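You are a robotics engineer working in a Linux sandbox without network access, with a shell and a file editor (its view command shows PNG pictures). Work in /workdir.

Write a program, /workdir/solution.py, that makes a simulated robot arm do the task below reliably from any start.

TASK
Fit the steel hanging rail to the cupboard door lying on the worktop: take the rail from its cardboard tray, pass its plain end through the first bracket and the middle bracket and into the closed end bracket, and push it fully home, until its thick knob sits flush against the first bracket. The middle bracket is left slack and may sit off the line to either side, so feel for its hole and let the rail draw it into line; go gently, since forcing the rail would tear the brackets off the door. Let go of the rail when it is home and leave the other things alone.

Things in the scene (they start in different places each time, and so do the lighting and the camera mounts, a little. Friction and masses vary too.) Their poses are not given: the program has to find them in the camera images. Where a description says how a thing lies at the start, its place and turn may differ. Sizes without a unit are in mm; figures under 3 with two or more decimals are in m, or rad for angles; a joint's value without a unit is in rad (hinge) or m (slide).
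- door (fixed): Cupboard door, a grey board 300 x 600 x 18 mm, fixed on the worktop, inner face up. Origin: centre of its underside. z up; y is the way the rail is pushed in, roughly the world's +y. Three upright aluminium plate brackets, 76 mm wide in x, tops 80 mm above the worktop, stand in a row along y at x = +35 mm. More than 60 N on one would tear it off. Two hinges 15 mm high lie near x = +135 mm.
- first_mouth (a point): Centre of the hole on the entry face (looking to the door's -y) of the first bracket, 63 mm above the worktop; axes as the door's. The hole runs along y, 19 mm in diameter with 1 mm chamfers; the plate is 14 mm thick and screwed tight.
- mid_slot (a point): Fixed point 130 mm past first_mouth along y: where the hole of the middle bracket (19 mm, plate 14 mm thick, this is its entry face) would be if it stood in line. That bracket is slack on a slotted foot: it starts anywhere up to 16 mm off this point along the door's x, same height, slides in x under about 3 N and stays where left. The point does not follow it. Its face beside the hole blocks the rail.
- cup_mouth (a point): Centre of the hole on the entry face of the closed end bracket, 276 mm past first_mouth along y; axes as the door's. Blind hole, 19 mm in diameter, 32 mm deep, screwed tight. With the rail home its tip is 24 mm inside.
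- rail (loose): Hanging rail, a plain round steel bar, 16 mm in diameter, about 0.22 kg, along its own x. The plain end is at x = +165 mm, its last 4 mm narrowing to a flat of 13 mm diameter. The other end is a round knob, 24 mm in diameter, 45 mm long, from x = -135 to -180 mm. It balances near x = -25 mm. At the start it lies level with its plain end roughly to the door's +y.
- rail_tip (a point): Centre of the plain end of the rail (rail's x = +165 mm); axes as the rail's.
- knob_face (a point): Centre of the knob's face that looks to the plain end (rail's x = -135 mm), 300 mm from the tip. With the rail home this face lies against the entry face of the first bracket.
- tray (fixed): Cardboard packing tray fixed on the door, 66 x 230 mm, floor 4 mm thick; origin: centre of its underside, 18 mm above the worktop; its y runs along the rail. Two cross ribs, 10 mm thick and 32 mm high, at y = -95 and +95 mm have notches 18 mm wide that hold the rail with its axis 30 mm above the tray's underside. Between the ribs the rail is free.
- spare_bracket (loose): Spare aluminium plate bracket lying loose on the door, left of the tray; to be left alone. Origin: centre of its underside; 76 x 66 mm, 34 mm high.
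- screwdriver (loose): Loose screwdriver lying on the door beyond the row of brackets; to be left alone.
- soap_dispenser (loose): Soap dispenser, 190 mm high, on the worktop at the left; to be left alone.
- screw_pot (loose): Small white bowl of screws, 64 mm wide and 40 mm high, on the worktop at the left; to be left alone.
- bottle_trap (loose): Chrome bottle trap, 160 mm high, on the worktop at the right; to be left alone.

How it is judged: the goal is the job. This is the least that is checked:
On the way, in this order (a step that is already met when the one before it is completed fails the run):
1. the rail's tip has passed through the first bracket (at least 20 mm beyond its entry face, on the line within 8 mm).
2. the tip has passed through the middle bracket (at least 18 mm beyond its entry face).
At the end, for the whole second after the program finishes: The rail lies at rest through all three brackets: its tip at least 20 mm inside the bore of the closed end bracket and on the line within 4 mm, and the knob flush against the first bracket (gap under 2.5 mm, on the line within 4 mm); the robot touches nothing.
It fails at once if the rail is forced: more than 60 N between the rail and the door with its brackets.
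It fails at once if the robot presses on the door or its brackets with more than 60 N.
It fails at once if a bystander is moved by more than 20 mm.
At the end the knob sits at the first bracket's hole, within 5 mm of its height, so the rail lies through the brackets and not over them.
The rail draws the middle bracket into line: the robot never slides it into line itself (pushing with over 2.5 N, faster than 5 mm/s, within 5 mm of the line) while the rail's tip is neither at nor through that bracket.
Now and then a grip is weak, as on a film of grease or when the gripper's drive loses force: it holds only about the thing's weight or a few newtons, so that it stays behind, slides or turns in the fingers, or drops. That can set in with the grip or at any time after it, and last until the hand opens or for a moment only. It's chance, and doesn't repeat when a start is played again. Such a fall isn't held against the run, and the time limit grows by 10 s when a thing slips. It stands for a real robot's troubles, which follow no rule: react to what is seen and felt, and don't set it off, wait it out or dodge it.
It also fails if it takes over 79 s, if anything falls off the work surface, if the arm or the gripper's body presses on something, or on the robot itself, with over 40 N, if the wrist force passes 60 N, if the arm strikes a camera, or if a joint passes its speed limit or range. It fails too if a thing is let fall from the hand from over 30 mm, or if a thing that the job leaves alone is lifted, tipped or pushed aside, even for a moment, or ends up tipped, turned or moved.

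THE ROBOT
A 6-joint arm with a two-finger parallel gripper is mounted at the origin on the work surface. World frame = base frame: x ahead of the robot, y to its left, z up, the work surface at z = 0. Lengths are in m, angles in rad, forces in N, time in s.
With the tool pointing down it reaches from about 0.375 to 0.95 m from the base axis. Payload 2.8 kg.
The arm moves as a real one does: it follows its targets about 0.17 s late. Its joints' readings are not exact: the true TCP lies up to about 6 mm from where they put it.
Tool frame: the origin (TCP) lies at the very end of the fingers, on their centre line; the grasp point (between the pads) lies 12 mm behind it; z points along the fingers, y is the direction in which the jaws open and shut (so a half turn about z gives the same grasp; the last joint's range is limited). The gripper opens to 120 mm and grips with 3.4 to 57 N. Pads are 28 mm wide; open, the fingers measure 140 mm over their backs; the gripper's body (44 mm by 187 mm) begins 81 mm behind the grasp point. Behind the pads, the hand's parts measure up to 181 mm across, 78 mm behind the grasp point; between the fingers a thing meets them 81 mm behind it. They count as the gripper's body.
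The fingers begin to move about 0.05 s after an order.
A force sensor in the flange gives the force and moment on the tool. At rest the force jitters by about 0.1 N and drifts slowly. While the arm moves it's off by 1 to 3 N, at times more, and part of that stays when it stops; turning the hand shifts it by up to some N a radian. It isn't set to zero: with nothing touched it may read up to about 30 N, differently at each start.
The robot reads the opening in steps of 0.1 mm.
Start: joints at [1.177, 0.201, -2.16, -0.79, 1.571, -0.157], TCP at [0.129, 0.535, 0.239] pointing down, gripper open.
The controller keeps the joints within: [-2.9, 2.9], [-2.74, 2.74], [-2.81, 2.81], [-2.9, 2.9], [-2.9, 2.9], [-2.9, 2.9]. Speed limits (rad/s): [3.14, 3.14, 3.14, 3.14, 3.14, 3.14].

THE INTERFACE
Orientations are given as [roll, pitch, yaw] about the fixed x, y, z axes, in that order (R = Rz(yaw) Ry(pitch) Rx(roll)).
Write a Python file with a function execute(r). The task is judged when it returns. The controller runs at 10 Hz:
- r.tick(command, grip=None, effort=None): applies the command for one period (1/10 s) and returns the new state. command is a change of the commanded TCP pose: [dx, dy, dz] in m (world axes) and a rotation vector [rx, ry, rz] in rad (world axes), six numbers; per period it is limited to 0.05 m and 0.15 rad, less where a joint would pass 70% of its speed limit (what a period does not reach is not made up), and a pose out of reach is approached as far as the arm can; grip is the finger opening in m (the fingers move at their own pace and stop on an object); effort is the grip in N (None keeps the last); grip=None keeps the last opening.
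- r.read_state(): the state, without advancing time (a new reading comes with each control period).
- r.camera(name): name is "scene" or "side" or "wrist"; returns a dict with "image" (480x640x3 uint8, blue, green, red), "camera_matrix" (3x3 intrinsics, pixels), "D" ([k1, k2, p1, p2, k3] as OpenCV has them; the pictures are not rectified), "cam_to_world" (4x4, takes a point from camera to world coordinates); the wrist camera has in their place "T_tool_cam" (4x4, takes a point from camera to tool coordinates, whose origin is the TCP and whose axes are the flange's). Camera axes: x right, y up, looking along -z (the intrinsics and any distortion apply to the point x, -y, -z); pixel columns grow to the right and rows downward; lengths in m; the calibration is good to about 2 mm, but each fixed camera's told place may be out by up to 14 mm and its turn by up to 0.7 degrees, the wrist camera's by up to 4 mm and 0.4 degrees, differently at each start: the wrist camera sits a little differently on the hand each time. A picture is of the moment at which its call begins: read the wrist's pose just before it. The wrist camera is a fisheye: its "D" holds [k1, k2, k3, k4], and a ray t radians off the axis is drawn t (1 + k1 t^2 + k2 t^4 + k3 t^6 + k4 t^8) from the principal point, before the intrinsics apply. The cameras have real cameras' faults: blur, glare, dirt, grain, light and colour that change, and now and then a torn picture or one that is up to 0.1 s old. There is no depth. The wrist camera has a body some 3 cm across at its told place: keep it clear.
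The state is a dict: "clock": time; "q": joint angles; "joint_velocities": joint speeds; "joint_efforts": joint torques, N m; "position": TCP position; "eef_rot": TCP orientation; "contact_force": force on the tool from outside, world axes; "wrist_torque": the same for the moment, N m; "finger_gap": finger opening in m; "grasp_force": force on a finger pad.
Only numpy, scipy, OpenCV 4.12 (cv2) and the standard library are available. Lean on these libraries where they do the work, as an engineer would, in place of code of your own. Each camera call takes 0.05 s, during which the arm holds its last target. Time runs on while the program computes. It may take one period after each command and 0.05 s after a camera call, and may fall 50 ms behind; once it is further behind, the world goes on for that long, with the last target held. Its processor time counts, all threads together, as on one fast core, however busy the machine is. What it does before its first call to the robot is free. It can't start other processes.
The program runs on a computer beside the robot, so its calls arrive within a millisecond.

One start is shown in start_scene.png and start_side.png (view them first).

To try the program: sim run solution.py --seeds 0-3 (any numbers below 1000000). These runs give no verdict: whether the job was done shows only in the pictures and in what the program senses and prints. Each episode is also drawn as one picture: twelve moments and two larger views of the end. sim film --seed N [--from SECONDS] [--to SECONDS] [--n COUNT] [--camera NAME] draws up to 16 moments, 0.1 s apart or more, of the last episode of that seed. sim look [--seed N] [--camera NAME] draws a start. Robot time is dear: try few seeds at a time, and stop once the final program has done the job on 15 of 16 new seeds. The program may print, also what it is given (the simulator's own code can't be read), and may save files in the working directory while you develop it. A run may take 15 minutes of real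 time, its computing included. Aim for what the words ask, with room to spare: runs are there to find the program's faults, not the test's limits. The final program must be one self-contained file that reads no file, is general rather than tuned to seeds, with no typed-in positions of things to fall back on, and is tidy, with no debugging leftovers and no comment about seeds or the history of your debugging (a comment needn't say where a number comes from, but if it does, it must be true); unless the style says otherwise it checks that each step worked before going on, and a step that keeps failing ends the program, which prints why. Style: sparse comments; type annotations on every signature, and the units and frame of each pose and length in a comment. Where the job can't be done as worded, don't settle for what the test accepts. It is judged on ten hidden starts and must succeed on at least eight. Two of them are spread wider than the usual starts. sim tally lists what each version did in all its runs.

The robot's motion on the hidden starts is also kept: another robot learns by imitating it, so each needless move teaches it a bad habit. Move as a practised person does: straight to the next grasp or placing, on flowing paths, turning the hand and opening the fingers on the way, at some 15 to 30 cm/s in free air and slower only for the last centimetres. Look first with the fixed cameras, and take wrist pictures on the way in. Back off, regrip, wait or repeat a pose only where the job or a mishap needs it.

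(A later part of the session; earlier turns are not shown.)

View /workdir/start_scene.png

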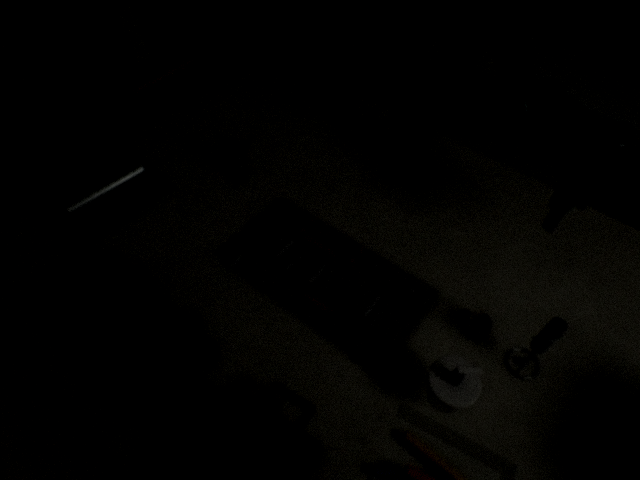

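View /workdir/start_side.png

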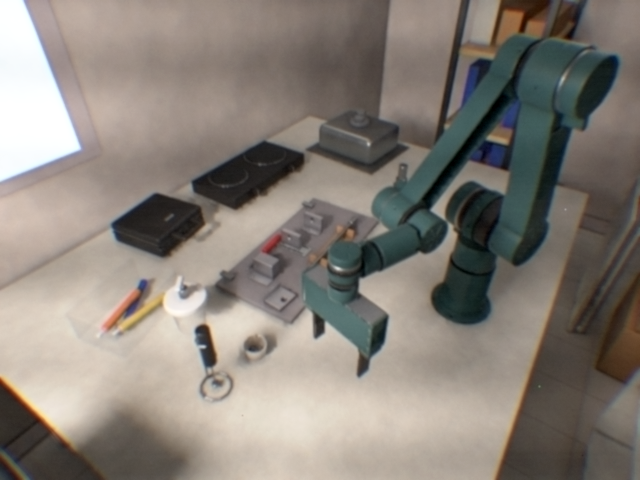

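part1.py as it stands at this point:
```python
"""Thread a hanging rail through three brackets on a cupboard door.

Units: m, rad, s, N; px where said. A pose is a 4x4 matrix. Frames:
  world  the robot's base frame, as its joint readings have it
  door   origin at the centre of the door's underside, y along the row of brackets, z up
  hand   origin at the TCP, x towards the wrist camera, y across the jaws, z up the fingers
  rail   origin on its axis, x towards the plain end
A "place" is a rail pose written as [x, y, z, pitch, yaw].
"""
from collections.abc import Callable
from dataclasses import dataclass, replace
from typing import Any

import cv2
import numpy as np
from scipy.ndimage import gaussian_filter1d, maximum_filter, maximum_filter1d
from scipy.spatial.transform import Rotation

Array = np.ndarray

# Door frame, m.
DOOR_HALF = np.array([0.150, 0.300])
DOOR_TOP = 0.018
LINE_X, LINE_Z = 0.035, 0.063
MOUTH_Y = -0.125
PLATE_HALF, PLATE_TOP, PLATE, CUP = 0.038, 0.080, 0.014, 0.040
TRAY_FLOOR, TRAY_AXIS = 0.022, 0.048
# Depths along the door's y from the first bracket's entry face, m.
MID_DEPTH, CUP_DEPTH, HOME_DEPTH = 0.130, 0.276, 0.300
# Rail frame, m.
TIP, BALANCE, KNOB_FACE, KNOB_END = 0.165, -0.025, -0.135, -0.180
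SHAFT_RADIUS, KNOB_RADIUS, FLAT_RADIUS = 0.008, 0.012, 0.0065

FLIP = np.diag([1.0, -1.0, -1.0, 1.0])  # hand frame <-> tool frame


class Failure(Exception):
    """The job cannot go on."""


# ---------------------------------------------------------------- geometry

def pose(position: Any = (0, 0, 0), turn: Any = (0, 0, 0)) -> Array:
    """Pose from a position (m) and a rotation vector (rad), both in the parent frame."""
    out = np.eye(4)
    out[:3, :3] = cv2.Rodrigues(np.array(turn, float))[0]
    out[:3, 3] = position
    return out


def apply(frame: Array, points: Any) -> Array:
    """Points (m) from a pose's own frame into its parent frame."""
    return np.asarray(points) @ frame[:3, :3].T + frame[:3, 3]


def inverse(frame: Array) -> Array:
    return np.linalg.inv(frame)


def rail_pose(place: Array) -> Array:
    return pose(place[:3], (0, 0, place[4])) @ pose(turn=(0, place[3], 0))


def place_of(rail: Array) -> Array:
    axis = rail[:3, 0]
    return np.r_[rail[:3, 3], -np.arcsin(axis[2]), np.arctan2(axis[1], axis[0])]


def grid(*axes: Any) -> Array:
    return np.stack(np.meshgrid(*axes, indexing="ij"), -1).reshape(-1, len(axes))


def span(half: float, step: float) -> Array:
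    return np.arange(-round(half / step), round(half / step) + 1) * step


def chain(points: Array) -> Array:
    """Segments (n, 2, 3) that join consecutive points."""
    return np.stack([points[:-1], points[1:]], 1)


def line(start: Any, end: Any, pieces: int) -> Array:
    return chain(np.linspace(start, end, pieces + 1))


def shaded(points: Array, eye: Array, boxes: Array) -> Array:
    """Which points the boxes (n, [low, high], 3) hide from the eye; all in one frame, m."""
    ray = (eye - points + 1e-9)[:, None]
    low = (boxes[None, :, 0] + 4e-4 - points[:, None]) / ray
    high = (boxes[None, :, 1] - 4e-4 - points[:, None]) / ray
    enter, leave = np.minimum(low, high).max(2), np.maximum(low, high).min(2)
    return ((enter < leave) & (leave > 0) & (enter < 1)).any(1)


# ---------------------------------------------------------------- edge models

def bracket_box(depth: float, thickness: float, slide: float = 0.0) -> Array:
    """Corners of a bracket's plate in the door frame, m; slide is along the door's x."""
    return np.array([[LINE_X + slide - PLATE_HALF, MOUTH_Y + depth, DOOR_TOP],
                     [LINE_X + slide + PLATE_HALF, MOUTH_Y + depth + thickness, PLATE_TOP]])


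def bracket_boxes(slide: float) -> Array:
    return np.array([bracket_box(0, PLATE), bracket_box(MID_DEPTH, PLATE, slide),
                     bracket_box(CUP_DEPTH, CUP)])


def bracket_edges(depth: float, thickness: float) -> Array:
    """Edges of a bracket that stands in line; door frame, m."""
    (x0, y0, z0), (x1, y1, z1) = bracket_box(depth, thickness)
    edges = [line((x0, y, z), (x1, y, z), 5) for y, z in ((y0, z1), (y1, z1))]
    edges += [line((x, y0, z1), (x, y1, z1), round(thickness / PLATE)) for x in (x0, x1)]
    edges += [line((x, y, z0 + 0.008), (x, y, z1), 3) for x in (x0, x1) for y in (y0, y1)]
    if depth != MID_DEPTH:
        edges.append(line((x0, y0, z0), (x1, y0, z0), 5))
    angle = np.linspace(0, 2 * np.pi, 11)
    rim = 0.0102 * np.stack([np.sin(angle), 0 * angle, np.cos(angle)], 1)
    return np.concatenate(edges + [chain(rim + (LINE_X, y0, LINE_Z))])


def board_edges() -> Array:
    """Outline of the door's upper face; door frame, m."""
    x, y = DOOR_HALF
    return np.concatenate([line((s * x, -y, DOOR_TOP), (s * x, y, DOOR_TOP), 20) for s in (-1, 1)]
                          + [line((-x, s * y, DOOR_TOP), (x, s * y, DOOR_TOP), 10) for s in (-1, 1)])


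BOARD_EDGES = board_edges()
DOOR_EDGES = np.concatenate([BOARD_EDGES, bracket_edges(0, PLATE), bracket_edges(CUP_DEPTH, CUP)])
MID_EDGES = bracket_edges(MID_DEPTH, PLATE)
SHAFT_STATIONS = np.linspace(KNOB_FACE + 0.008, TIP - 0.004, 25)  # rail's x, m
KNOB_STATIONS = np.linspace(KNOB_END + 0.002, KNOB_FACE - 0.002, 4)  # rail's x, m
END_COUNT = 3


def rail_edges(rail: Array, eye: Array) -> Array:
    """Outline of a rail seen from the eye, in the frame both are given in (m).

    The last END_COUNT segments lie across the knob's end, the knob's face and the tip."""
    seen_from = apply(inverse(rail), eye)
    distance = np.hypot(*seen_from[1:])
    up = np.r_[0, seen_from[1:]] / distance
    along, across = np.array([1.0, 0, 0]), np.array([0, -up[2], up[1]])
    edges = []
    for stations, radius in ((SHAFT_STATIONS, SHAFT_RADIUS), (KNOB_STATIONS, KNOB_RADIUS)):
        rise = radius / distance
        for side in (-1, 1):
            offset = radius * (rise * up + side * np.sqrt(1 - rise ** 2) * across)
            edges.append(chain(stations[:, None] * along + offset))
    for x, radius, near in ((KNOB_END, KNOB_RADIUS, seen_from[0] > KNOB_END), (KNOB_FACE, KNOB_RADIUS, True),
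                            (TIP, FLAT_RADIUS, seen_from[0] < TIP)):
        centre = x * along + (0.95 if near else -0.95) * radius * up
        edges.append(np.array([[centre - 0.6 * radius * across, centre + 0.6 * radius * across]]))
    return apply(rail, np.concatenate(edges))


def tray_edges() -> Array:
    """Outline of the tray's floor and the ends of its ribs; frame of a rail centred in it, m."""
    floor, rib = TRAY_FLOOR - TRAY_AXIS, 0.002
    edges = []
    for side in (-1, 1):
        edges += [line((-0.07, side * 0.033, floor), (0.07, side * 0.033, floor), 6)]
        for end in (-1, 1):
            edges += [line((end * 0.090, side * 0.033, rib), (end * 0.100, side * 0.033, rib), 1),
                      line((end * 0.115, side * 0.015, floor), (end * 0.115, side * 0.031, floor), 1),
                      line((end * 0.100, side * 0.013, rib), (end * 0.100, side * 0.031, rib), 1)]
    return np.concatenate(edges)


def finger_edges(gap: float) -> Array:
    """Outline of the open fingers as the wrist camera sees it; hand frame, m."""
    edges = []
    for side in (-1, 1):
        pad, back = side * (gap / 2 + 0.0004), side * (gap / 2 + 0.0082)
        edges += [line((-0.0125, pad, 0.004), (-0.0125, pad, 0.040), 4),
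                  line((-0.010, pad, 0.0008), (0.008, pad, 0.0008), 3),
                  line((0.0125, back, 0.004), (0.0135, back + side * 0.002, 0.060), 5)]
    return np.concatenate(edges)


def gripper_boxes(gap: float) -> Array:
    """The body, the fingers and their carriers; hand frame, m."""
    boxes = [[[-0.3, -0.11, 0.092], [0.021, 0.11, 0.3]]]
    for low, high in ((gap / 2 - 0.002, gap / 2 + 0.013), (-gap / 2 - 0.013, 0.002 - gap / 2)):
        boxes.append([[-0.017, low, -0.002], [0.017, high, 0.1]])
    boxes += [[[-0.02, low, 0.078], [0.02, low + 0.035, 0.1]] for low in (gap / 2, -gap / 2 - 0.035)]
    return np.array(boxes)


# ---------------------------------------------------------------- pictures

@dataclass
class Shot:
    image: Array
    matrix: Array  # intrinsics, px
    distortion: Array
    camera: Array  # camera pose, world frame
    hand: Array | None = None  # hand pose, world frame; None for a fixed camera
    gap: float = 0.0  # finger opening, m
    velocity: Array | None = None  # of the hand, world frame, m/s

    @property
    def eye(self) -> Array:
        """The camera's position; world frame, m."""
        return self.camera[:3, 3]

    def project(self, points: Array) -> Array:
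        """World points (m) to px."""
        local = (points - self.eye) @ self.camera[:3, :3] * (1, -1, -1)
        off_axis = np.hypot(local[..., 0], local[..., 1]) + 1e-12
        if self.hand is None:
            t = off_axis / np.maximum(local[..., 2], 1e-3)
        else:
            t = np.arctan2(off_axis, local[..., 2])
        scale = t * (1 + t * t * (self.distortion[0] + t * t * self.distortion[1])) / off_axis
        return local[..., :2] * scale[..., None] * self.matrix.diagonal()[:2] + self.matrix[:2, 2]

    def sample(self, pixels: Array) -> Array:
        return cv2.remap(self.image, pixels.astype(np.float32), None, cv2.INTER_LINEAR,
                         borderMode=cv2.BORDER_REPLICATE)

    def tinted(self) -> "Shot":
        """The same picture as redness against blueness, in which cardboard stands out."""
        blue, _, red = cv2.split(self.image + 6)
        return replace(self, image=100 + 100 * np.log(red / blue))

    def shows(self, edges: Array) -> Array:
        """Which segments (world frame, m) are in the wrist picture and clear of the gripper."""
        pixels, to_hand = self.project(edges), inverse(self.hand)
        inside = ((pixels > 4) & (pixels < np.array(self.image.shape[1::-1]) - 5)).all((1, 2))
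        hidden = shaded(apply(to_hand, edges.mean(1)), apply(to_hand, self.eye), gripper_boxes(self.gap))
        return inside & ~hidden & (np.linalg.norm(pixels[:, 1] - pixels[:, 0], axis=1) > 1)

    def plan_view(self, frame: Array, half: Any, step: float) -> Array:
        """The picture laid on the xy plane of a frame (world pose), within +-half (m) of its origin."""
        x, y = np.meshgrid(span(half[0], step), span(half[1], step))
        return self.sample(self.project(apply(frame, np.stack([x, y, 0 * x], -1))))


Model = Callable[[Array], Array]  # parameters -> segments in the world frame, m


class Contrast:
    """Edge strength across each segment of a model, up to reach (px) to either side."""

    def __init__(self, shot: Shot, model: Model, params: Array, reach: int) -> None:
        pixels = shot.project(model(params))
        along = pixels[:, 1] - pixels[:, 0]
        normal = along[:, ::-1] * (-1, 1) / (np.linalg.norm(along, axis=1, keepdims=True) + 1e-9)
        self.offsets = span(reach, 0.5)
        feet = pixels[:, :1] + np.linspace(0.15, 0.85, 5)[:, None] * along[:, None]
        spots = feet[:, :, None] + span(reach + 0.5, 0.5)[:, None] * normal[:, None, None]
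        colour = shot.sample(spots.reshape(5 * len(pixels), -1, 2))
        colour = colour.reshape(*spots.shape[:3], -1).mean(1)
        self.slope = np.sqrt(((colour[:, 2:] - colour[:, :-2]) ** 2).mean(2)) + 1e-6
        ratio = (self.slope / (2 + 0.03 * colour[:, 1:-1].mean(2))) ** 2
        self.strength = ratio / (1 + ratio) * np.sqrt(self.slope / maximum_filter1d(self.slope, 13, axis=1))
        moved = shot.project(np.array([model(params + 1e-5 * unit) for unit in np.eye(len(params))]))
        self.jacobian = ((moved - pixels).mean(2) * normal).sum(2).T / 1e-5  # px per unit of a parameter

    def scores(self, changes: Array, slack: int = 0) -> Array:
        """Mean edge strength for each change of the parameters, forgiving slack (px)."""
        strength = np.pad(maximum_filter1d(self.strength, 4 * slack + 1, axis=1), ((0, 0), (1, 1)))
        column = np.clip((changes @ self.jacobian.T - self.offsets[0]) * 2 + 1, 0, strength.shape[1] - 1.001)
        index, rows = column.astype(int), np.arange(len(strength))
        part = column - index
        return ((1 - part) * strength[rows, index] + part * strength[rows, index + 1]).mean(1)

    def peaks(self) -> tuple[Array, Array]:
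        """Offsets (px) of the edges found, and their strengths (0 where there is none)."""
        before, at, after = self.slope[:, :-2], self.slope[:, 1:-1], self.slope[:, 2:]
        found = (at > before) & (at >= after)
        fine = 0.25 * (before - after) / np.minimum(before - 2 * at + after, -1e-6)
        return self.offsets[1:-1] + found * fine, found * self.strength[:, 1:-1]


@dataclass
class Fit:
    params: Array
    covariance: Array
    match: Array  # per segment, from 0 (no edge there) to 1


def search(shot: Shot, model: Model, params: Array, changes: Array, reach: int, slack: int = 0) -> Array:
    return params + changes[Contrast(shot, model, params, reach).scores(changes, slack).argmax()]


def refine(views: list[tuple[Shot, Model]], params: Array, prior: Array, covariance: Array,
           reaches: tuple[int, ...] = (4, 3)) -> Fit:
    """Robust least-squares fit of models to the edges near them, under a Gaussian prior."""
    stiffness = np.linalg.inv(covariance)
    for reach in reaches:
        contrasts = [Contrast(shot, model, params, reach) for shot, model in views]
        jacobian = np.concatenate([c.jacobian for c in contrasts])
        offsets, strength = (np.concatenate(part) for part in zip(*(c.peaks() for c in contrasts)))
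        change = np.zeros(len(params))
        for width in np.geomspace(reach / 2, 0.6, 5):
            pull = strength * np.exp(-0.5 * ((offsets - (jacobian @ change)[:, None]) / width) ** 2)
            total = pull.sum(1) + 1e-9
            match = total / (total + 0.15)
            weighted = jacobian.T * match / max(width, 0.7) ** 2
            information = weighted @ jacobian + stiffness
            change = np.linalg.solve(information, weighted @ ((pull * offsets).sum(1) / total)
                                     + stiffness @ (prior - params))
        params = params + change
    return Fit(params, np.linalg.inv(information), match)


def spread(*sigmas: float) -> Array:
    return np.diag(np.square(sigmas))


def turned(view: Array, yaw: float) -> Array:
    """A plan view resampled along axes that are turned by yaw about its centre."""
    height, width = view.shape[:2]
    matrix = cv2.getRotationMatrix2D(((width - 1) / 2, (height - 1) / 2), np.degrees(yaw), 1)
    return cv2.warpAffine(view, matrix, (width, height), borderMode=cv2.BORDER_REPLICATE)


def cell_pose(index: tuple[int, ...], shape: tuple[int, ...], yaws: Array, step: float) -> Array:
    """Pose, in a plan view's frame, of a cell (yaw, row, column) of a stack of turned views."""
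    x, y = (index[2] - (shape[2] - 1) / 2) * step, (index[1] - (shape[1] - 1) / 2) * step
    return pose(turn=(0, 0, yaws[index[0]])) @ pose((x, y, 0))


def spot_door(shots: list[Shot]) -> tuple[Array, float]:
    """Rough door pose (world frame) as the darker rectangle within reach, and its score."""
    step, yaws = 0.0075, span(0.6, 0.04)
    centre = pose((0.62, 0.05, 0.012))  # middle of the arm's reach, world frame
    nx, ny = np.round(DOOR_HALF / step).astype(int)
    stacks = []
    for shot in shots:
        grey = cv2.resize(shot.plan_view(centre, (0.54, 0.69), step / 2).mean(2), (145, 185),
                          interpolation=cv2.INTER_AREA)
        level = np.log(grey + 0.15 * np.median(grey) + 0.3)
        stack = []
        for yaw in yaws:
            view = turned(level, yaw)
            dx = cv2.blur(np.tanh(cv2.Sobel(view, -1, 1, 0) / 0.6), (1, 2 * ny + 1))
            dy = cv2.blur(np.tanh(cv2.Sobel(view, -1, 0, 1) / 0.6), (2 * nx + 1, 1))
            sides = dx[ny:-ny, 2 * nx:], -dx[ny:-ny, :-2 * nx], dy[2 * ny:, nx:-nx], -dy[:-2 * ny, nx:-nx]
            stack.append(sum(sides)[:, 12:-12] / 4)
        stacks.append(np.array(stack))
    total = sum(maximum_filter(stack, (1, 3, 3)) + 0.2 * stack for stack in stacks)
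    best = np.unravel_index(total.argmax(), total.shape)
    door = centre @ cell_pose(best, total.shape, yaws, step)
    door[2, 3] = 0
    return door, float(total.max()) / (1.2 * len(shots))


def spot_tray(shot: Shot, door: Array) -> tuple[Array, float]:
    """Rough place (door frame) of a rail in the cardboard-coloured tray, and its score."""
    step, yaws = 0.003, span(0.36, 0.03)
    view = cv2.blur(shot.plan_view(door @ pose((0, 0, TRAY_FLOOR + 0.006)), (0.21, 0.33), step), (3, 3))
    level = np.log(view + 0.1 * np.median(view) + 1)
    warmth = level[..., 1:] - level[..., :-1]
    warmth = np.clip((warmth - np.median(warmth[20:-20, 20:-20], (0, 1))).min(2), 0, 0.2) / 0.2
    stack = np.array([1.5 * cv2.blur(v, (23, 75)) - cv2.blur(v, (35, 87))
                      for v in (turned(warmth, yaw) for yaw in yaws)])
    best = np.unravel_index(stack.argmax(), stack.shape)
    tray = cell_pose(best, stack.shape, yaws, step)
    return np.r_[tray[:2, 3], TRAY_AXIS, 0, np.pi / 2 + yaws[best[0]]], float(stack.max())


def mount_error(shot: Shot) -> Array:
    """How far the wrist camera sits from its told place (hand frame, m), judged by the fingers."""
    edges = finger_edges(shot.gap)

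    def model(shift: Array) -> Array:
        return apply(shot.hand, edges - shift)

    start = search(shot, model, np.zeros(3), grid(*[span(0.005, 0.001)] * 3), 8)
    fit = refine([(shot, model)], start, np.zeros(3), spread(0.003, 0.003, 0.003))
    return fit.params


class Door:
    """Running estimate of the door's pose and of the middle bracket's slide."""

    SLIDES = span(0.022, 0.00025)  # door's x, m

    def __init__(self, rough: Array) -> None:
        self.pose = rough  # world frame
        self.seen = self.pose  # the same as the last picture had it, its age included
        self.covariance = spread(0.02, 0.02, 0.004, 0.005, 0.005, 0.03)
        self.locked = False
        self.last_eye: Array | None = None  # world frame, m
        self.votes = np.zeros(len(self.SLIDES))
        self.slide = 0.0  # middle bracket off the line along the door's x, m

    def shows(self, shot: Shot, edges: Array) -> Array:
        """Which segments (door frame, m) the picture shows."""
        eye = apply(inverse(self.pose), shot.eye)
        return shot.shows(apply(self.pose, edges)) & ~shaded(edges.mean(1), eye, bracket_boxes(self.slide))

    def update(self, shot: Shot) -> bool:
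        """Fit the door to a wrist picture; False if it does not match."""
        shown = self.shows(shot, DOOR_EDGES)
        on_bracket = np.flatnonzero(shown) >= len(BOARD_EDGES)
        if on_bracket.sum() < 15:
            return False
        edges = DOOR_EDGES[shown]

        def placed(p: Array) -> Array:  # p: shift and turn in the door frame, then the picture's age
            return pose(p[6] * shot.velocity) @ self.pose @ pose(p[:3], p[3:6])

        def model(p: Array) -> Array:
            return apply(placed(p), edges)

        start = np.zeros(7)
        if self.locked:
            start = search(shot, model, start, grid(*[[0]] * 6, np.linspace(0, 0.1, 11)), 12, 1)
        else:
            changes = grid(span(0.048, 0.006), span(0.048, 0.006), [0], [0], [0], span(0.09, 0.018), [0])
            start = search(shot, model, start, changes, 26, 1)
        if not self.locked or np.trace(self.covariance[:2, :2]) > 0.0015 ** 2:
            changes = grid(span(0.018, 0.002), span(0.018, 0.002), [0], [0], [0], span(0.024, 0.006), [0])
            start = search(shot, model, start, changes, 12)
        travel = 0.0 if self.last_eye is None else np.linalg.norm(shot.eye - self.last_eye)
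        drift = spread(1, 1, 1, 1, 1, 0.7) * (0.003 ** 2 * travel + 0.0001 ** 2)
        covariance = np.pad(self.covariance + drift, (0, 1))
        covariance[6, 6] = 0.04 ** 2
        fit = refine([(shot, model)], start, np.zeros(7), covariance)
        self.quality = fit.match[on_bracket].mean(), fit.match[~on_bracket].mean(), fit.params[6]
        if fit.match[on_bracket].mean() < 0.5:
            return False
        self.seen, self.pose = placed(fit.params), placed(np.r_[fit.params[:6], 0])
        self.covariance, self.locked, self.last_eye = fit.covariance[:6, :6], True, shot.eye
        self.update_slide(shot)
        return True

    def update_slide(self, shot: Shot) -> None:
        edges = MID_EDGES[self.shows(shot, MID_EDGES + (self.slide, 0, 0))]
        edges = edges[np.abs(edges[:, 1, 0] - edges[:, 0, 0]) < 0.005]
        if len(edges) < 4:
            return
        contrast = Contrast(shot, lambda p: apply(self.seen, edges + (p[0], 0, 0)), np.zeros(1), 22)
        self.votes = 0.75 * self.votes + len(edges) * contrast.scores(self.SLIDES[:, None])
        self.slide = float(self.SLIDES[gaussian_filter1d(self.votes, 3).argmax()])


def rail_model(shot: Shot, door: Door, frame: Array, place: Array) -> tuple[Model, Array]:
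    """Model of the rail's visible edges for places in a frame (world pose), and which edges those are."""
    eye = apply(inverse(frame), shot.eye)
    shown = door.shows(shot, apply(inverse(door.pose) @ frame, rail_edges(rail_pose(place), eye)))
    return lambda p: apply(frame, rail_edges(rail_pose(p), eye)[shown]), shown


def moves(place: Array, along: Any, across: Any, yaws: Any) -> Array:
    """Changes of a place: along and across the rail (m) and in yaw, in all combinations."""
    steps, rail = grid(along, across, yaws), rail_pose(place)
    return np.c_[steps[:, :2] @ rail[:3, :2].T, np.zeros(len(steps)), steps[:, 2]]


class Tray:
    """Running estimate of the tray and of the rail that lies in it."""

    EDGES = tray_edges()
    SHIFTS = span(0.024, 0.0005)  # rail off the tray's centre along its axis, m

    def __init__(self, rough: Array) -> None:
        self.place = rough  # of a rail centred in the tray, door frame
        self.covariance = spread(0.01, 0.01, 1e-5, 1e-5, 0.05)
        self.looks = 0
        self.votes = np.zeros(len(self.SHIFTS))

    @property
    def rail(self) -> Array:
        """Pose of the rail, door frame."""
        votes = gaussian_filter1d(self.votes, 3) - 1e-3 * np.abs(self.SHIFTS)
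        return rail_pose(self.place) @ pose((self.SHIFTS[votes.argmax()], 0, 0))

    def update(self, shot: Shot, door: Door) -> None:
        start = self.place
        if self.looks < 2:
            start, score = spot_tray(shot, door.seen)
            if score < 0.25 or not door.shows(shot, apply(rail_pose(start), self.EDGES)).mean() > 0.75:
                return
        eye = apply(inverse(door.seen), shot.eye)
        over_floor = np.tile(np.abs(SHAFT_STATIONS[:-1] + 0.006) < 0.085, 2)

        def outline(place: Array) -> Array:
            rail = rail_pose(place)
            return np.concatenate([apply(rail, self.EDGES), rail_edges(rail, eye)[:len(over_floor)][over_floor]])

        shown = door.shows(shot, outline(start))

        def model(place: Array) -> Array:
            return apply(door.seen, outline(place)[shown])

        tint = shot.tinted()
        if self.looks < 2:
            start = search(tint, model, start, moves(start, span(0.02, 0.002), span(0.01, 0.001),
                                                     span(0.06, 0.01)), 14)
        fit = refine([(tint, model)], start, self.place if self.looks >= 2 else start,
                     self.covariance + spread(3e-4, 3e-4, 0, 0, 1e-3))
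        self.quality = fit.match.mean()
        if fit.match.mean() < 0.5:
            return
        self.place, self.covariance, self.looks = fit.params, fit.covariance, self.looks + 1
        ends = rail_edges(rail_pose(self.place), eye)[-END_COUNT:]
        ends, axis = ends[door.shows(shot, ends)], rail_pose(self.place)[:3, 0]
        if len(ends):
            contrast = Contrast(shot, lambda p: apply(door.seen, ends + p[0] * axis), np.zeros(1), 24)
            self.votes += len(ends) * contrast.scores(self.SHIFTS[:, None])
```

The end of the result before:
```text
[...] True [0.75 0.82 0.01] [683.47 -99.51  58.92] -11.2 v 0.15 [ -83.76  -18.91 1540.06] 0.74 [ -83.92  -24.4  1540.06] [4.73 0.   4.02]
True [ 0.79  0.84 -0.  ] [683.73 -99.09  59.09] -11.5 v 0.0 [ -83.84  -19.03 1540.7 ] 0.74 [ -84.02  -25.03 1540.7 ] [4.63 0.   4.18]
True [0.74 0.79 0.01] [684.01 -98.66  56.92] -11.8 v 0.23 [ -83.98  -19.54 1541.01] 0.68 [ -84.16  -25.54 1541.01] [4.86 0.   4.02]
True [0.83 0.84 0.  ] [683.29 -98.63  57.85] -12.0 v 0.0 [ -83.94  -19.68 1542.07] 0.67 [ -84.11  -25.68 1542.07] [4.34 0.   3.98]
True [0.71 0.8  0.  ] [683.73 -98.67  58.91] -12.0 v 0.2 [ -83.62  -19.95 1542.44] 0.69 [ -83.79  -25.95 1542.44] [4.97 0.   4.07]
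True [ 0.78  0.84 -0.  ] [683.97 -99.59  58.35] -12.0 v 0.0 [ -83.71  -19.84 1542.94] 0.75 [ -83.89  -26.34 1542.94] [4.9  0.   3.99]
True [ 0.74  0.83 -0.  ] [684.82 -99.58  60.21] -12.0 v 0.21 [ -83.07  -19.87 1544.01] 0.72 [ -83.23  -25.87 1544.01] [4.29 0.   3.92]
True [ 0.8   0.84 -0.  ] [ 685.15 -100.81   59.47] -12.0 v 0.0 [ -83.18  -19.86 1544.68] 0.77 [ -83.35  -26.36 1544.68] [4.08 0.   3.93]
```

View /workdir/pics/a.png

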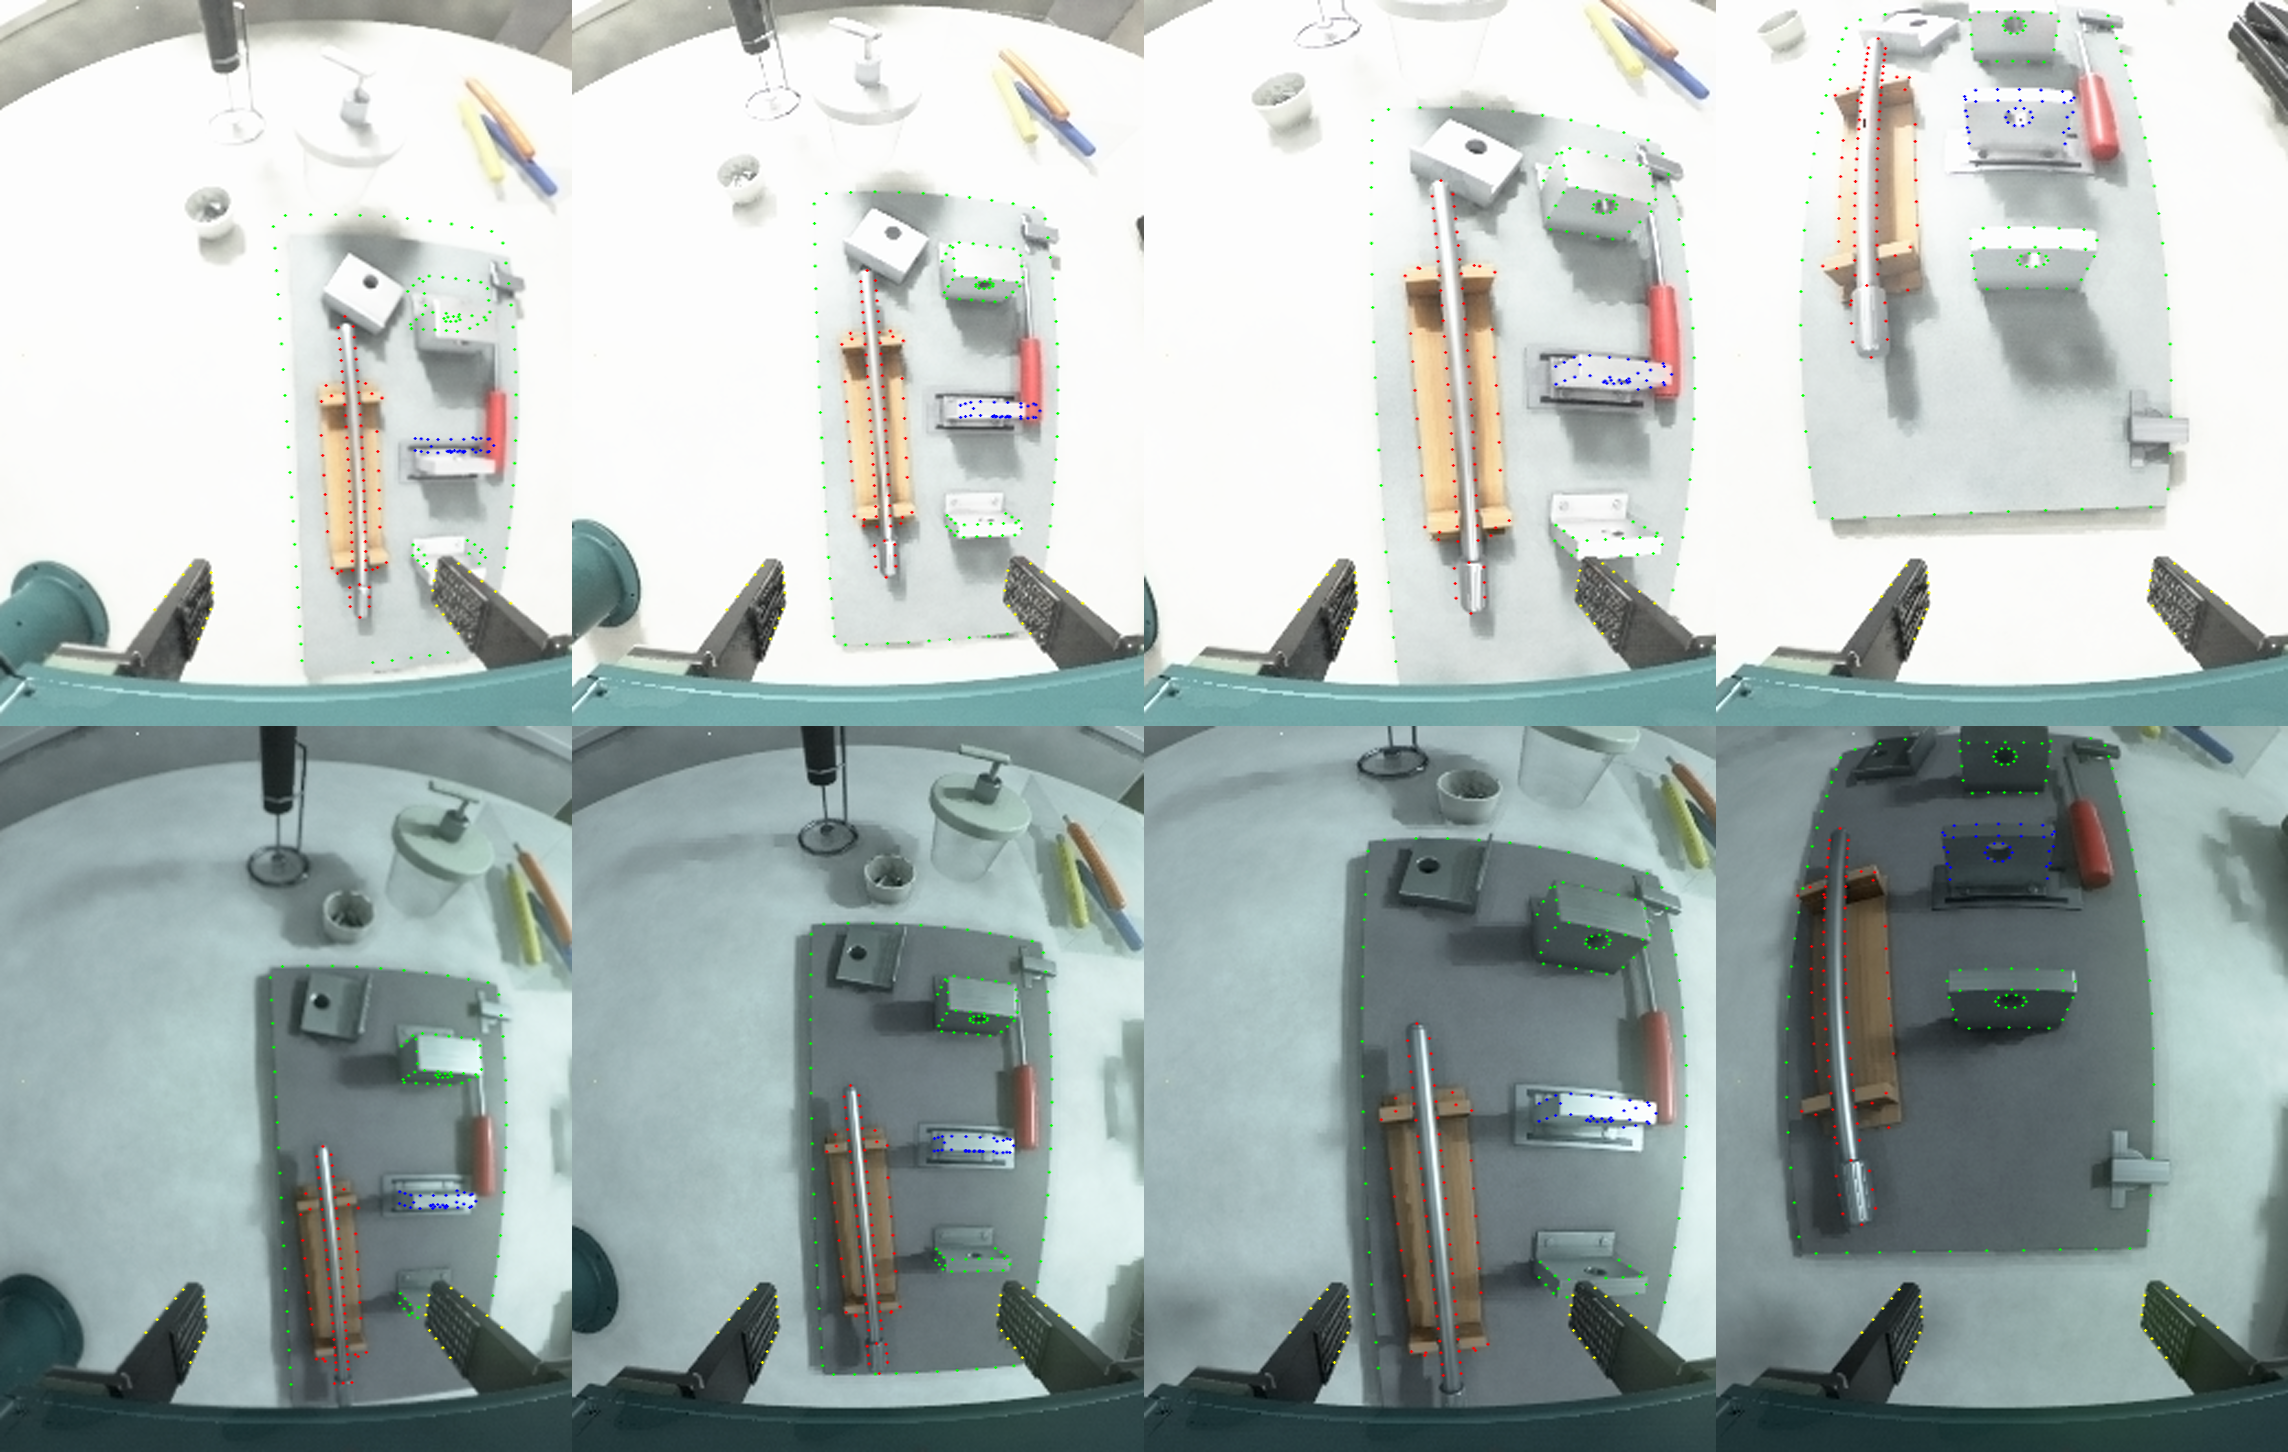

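```bash
cd /workdir; cat > lag.py <<'E'
import pickle,glob,numpy as np
np.set_printoptions(precision=3,suppress=True,linewidth=170)
L=[pickle.load(open(f,'rb'))['log'] for f in glob.glob('data/p1*')]
lags=np.array([0.05,.1,.15,.2,.25,.3])
A=[];b=[]
for l in L:
    t=np.array([s['clock'] for _,s in l]);c=np.array([cp for cp,_ in l]);m=np.array([s['position'] for _,s in l])-[.0017,.0042,.0042]
    tt=np.c_[t-.1+1e-6,t].ravel();cc=np.stack([np.vstack([c[:1],c[:-1]]),c],1).reshape(-1,3)
    for k in range(3):
        A.append(np.stack([np.interp(t-d,tt,cc[:,k])-c[:,k] for d in lags],1)[10:]);b.append((m-c)[10:,k])
A=np.vstack(A);b=np.concatenate(b)
for idx in([0,1,2,3,4,5],[1,2,3],[2,3],[1,3],[1,2,3,4]):
    w=np.linalg.lstsq(A[:,idx],b,rcond=None)[0];print(lags[idx],w,w.sum(),np.std(A[:,idx]@w-b)*1000)
E
python3 lag.py
```

```text
[0.05 0.1  0.15 0.2  0.25 0.3 ] [ 0.201  0.402  0.37   0.112 -0.231  0.294] 1.1480072150831315 1.2804781325655485
[0.1  0.15 0.2 ] [ 0.35  -0.24   0.794] 0.9040920434847566 1.2936766741847876
[0.15 0.2 ] [0.069 0.739] 0.8073237852142704 1.321926500452919
[0.1 0.2] [0.249 0.665] 0.9146085199285341 1.300037671543043
[0.1  0.15 0.2  0.25] [ 0.386 -0.117  0.556  0.104] 0.9284188407185798 1.2895221796436056
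```

```bash
cd /workdir; python3 - <<'E'
s=open('part1.py').read()
a=s.index("        start = np.zeros(7)\n");b=s.index("        self.seen, self.pose = placed")
s=s[:a]+'''        travel = 0.0 if self.last_eye is None else np.linalg.norm(shot.eye - self.last_eye)
        drift = spread(1, 1, 1, 1, 1, 0.7) * (0.003 ** 2 * travel + 0.0001 ** 2)
        covariance = np.pad(self.covariance + drift, (0, 1))
        covariance[6, 6] = 0.04 ** 2
        origin = np.zeros(7)
        if self.looks:
            starts = [search(shot, model, origin, grid(*[[0]] * 6, np.linspace(0, 0.1, 11)), 12, 1)]
        else:
            starts = candidates(shot, model, grid(span(0.048, 0.006), span(0.048, 0.006), [0], [0], [0],
                                                  span(0.09, 0.018), [0]))
        if np.trace(self.covariance[:2, :2]) > 0.0015 ** 2:
            changes = grid(span(0.014, 0.002), span(0.018, 0.002), [0], [0], [0], span(0.024, 0.008), [0])
            starts = [search(shot, model, start, changes, 12) for start in starts]
        fit = max((refine([(shot, model)], start, origin, covariance) for start in starts),
                  key=lambda f: f.match.mean())
        self.quality = fit.match[on_bracket].mean(), fit.match[~on_bracket].mean(), fit.params[6]
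        if fit.match[on_bracket].mean() < 0.5:
            if self.looks < 3:
                self.looks, self.covariance = 0, self.ROUGH
            return False
'''+s[b:]
s=s.replace("self.covariance, self.locked, self.last_eye = fit.covariance[:6, :6], True, shot.eye","self.covariance, self.looks, self.last_eye = fit.covariance[:6, :6], self.looks + 1, shot.eye")
s=s.replace("""        self.covariance = spread(0.02, 0.02, 0.004, 0.005, 0.005, 0.03)
        self.locked = False
""","""        self.covariance = self.ROUGH
        self.looks = 0
""")
s=s.replace("""door's x, m

    def __init__(self, rough""","""door's x, m
    ROUGH = spread(0.02, 0.02, 0.004, 0.005, 0.005, 0.03)  # shift (m) and turn (rad), door frame

    def __init__(self, rough""")
s=s.replace("def spread(*sigmas: float) -> Array:\n    return np.diag(np.square(sigmas))\n\n\n","")
s=s.replace("def refine(",'''def candidates(shot: Shot, model: Model, changes: Array) -> list[Array]:
    """The three best of widely spread parameters, at least 15 mm apart in their first two."""
    scores, found = Contrast(shot, model, 0 * changes[0], 26).scores(changes, 1), []
    for _ in range(3):
        found.append(changes[scores.argmax()])
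        scores[np.linalg.norm(changes[:, :2] - found[-1][:2], axis=1) < 0.015] = 0
    return found


def spread(*sigmas: float) -> Array:
    return np.diag(np.square(sigmas))


def refine(''',1)
s=s.replace("""        fit = refine([(tint, model)], start, self.place if self.looks >= 2 else start,
                     self.covariance + spread(3e-4, 3e-4, 0, 0, 1e-3))""","""        views = [(tint, model), (shot, model)] if self.looks >= 2 else [(tint, model)]
        fit = refine(views, start, self.place if self.looks >= 2 else start,
                     self.covariance + spread(5e-4, 5e-4, 0, 0, 6e-3))""")
open('part1.py','w').write(s)
E
cat > part2.py <<'E'


# ---------------------------------------------------------------- arm

PERIOD, LAG = 0.1, 0.165  # s
ACCELERATION = 0.55  # m/s^2
TURN_RATE = 0.8  # rad/s
NEAREST = 0.39  # least distance kept from the base axis, m


def turn_between(start: Array, end: Array) -> Array:
    """Rotation vector (rad, parent frame) from one pose to another."""
    return cv2.Rodrigues(end[:3, :3] @ start[:3, :3].T)[0].ravel()


def capped(vector: Array, limit: float) -> Array:
    return vector * min(1.0, limit / (np.linalg.norm(vector) + 1e-12))


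class Arm:
    """Smooth motion of the hand towards goals that may change at any tick."""

    def __init__(self, robot: Any) -> None:
        self.robot = robot
        self.state = robot.read_state()
        self.target = self.hand  # world frame
        self.velocity = np.zeros(3)  # of the target, world frame, m/s
        self.hand_velocity = np.zeros(3)  # as measured, world frame, m/s
        self.times, self.path = [self.state["clock"]], [np.zeros(6)]  # summed steps, world frame, m and rad
        self.forces = [self.state["contact_force"]]
        self.zero = self.forces[0]
        self.mount = np.zeros(3)  # wrist camera off its told place, hand frame, m

    @property
    def hand(self) -> Array:
        """Measured hand pose, world frame."""
        return pose(self.state["position"], Rotation.from_euler("xyz", self.state["eef_rot"]).as_rotvec()) @ FLIP

    @property
    def force(self) -> Array:
        """Force on the hand since the last tare; world frame, N."""
        return self.forces[-1] - self.zero

    def tare(self) -> None:
        self.zero = np.median(self.forces[-5:], axis=0)

    def tick(self, step: Array, grip: float | None = None, effort: float | None = None, trim: bool = True) -> None:
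        """Move the target by a step (world frame; m, rad), trimming away the arm's steady error."""
        before = self.state
        correction = np.zeros(6)
        if trim:
            path, hand = np.array(self.path[-8:]), self.hand
            behind = path[-1] - [np.interp(before["clock"] - LAG, self.times[-8:], column) for column in path.T]
            error = np.r_[self.target[:3, 3] - hand[:3, 3], turn_between(hand, self.target)] - behind
            correction = error * 0.25 / (1 + (np.linalg.norm(self.velocity) / 0.2) ** 2)
        self.state = self.robot.tick(step + correction, grip, effort)
        self.target[:3, :3] = pose(turn=step[3:])[:3, :3] @ self.target[:3, :3]
        self.target[:3, 3] += step[:3]
        self.velocity = step[:3] / PERIOD
        self.hand_velocity = (self.state["position"] - before["position"]) / (self.state["clock"] - before["clock"])
        self.times += [self.state["clock"] - PERIOD + 1e-6, self.state["clock"]]
        self.path += [self.path[-1], self.path[-1] + step]
        self.forces.append(self.state["contact_force"])

    def steer(self, goal: Array, speed: float, beyond: float = 0.0, grip: float | None = None,
              trim: bool = True) -> float:
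        """One tick towards a hand pose (world frame), braking for a stop beyond (m) it; the distance left, m."""
        offset = goal[:3, 3] - self.target[:3, 3]
        distance = np.linalg.norm(offset) + 1e-9
        change = ACCELERATION * PERIOD
        braking = np.sqrt(1.6 * ACCELERATION * (distance + beyond) + change ** 2 / 4) - change / 2
        wanted = offset / distance * min(speed, braking, (distance + beyond) / PERIOD)
        step = (self.velocity + capped(wanted - self.velocity, change)) * PERIOD
        share = min(1.0, 1.3 * max(np.linalg.norm(step), 0.003) / distance)
        self.tick(np.r_[step, capped(turn_between(self.target, goal) * share, TURN_RATE * PERIOD)], grip, trim=trim)
        return float(np.linalg.norm(goal[:3, 3] - self.target[:3, 3]))

    def hold(self, grip: float | None = None, effort: float | None = None) -> None:
        self.tick(np.zeros(6), grip, effort, trim=False)

    def work_fingers(self, gap: float, effort: float | None = None) -> float:
        """Drive the fingers to a gap (m) until they get there or stop; the gap reached, m."""
        for count in range(20):
            before = self.state["finger_gap"]
            self.hold(gap, effort)
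            now = self.state["finger_gap"]
            if abs(now - gap) < 0.006 or (count and abs(now - before) < 0.0003):
                break
        return self.state["finger_gap"]

    def fixed_shot(self, name: str) -> Shot:
        picture = self.robot.camera(name)
        return Shot(picture["image"].astype(np.float32), picture["camera_matrix"], picture["D"],
                    picture["cam_to_world"])

    def wrist_shot(self) -> Shot:
        self.state = self.robot.read_state()
        picture, hand = self.robot.camera("wrist"), self.hand
        return Shot(picture["image"].astype(np.float32), picture["camera_matrix"], picture["D"],
                    hand @ pose(self.mount) @ FLIP @ picture["T_tool_cam"], hand,
                    self.state["finger_gap"], self.hand_velocity)
E
cat > part3.py <<'E'


# ---------------------------------------------------------------- the job

OPEN = 0.046  # finger gap, m
GRIP = 35.0  # N
PAD_HEIGHT = 0.015  # rail axis up the fingers, hand frame, m
KNOB_GRASP = -0.161  # rail's x, m
FAST, CARRY, SLIDE, FEEL = 0.30, 0.22, 0.08, 0.02  # m/s


def threaded(depth: float, slide: float = 0.0, pitch: float = 0.0) -> Array:
    """Rail pose (door frame) through the first hole, tip at depth (m), aimed at a middle bracket's slide (m)."""
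    yaw = np.pi / 2 - np.arctan2(slide, MID_DEPTH - PLATE / 4)
    pivot = rail_pose(np.array([LINE_X, MOUTH_Y + PLATE / 2, LINE_Z, pitch, yaw]))
    return pivot @ pose((depth - PLATE / 2 - TIP, 0, 0))


def ease(value: float, start: float, end: float) -> float:
    t = np.clip((value - start) / (end - start), 0, 1)
    return float(t * t * (3 - 2 * t))


class Job:
    def __init__(self, robot: Any) -> None:
        self.arm = arm = Arm(robot)
        fixed = [arm.fixed_shot(name) for name in ("scene", "side")]
        arm.mount = mount_error(arm.wrist_shot())
        rough, score = spot_door(fixed)
        self.door = Door(rough)
        place, score2 = max((spot_tray(shot, rough) for shot in fixed), key=lambda found: found[1])
        self.tray = Tray(place)
        self.held = np.eye(4)
        print('rough', rough[:2, 3], score, place, score2, arm.mount)

    def look(self) -> Shot | None:
        shot = self.arm.wrist_shot()
        ok = self.door.update(shot)
        DBG(self, shot, ok)
        return shot if ok else None

    def hand_for(self, rail: Array) -> Array:
        return self.door.pose @ rail @ inverse(self.held)

    def approach(self) -> None:
        arm, door, tray = self.arm, self.door, self.tray
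        for count in range(120):
            grasp = door.pose @ tray.rail @ pose((BALANCE, 0, -PAD_HEIGHT))
            here = arm.target[:3, 3]
            away = np.linalg.norm(grasp[:2, 3] - here[:2])
            ready = door.looks >= 3 and tray.looks >= 3
            goal = grasp.copy()
            if away > 0.2:
                goal[2, 3] = 0.225
            elif not ready:
                goal[2, 3] = 0.16
            else:
                goal[2, 3] += min(0.12, 3 * max(0.0, away - 0.004))
            left = arm.steer(goal, FAST, grip=OPEN)
            if away < 0.22 and (count % 2 == 0 or not ready) and (shot := self.look()):
                tray.update(shot, door)
            if ready and left < 0.001 and away < 0.002:
                break
        for _ in range(2):
            arm.steer(door.pose @ tray.rail @ pose((BALANCE, 0, -PAD_HEIGHT)), SLIDE)
        arm.tare()
        MARK('close')
        print('gap', arm.work_fingers(0, GRIP))
        self.look()
        place = place_of(inverse(arm.hand) @ door.pose @ tray.rail)
        print('held', place)
        place[[1, 4]] = 0
        self.held = rail_pose(place)

    def carry(self) -> None:
        arm = self.arm
        MARK('carry')
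        lifted = pose((0, 0, 0.028)) @ self.tray.rail
        beside = pose((-0.075, 0, 0.006)) @ threaded(-0.025)
        count = 0
        for rail, speed, blend, beyond in ((lifted, 0.12, 0.012, 0.03), (beside, CARRY, 0.03, 0.02),
                                           (threaded(-0.028), CARRY, 0.008, 0.002)):
            while arm.steer(self.hand_for(rail), speed, beyond) > blend:
                count += 1
                if count % 3 == 0:
                    self.look()

    def feed(self, start: float, end: float, course: Callable[[float], Array], slow: list[tuple[float, float]]) -> float:
        arm, depth, speed, count = self.arm, start, 0.0, 0
        while depth < end:
            room = min(max(low - depth, 0) for low, high in slow + [(end, 1)] if depth < high)
            speed = min(speed + 0.03, SLIDE, FEEL + room / 0.2)
            depth = min(end, depth + speed * PERIOD)
            arm.steer(self.hand_for(course(depth)), CARRY, trim=np.linalg.norm(arm.force) < 4)
            if depth < -0.004:
                arm.tare()
            push = -arm.force @ self.door.pose[:3, 1]
            if push > 7 or np.linalg.norm(arm.force) > 25:
                now = (inverse(self.door.pose) @ arm.hand @ self.held @ [TIP, 0, 0, 1])[1] - MOUTH_Y
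                print('blocked', depth, now, arm.force)
                arm.tick(np.r_[arm.hand[:3, 3] - arm.target[:3, 3], 0, 0, 0], trim=False)
                arm.velocity *= 0
                return depth
            count += 1
            if count % 3 == 0:
                self.look()
        return 1.0

    def run(self) -> None:
        arm, door = self.arm, self.door
        self.approach()
        self.carry()
        MARK('feed')
        slide = [0.0]

        def course(depth: float) -> Array:
            if depth < 0.11:
                slide[0] = door.slide - np.clip(door.slide, -0.001, 0.001)
            return threaded(depth, slide[0] * ease(depth, 0.016, 0.105))

        if self.feed(-0.028, 0.165, course, [(-0.004, 0.006), (MID_DEPTH - 0.004, MID_DEPTH + 0.006)]) < 1:
            return
        arm.hold()
        MARK('open')
        arm.work_fingers(OPEN)
        rest = pose((0, 0, -0.0013)) @ threaded(0.165, slide[0], -0.02)
        grasp = rest @ pose((KNOB_GRASP, 0, 0)) @ pose((0, 0, -PAD_HEIGHT), (0, 0.02, 0))
        count = 0
        while arm.steer(door.pose @ grasp, CARRY) > 0.0005:
            count += 1
            if count % 3 == 0:
                self.look()
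        self.look()
        arm.steer(door.pose @ grasp, CARRY)
        arm.tare()
        MARK('close')
        print('gap', arm.work_fingers(0, GRIP))
        place = place_of(inverse(arm.hand) @ door.pose @ rest)
        place[[1, 4]] = 0
        self.held = rail_pose(place)
        self.look()
        MARK('push')

        def course2(depth: float) -> Array:
            left = 1 - ease(depth, 0.165, 0.225)
            return pose((0, 0, -0.0006)) @ threaded(depth, slide[0] * left, -0.02 * left)

        self.feed(0.165, 0.307, course2, [(CUP_DEPTH - 0.004, 1)])
        MARK('open')
        arm.work_fingers(OPEN)
        self.look()
        goal = pose((0, 0, 0.07)) @ arm.target
        while arm.steer(goal, CARRY) > 0.001:
            pass
        self.look()


def execute(r: Any) -> None:
    try:
        Job(r).run()
    except Failure as failure:
        print(f"Stopped: {failure}")
E
cat > devtail.py <<'E'


import pickle as _pk, time as _tm, traceback as _tb
np.set_printoptions(precision=4, suppress=True, linewidth=170)
LOG = {'ticks': [], 'pics': [], 'looks': [], 'marks': []}
def MARK(m): LOG['marks'].append((len(LOG['ticks']), m))
def DBG(job, shot, ok):
    d = job.door
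    LOG['looks'].append(dict(pic=len(LOG['pics'])-1, tick=len(LOG['ticks']), ok=ok, pose=d.pose.copy(), seen=d.seen.copy(), slide=d.slide, q=getattr(d,'quality',None),
        held=None if job.held is None else job.held.copy(), tray=job.tray.rail, camera=shot.camera, hand=shot.hand, gap=shot.gap, v=shot.velocity))
class _Proxy:
    def __init__(s, r): s.r = r
    def read_state(s): return s.r.read_state()
    def tick(s, c, grip=None, effort=None):
        st = s.r.tick(c, grip, effort); LOG['ticks'].append((np.array(c), grip, st)); return st
    def camera(s, n):
        st = s.r.read_state(); c = s.r.camera(n); LOG['pics'].append(dict(c, name=n, s=st)); return c
_execute = execute
def execute(r):
    try: _execute(_Proxy(r))
    except Exception: print(_tb.format_exc())
    k = f"{abs(LOG['pics'][0]['cam_to_world'][0,3])*1e4:.0f}"
    print('log', k, 'clock', r.read_state()['clock'])
    _pk.dump(LOG, open(f'data/run_{k}.pkl', 'wb'))
E
cat part1.py part2.py part3.py devtail.py > dev.py; sim run dev.py --seeds 2-3
```

```text
seed 2: ran (18.07 s, 0.12 s of it while the program computed)
  peaks (forces smoothed over 0.04 s; joint_speed as a share of its limit): {'wrist_N': 9.7, 'joint_speed': 0.28}
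  printed:
    rough [0.5705 0.1606] 0.8357803026835124 [-0.0813 -0.047   0.048   0.      1.6308] 0.6342579126358032 [ 0.0013 -0.0003 -0.0006]
    gap 0.015336
    held [ 0.0231 -0.0003  0.015  -0.0024 -0.0028]
    gap 0.023004
    blocked 0.28250000000000003 0.2761828137399378 [ 2.3763 -7.3347  0.0839]
    log 10694 clock 16.7
seed 3: ran (20.05 s, 0.05 s of it while the program computed)
  peaks (forces smoothed over 0.04 s; joint_speed as a share of its limit): {'wrist_N': 8.22, 'joint_speed': 0.27}
  printed:
    rough [ 0.6592 -0.0045] 0.5593481163183849 [-0.0925  0.0116  0.048   0.      1.5108] 0.7329317331314087 [-0.0019 -0.0006 -0.0022]
    gap 0.015336
    held [ 0.024   0.0006  0.0155 -0.0025 -0.0021]
    gap 0.023004
    blocked 0.307 0.3024635100217936 [ 0.8659 -7.5164 -2.834 ]
    log 10712 clock 18.75
seed 2 drawn, picture: /workdir/pics/film_8_2.png
seed 3 drawn, picture: /workdir/pics/film_8_3.png
2 run
```

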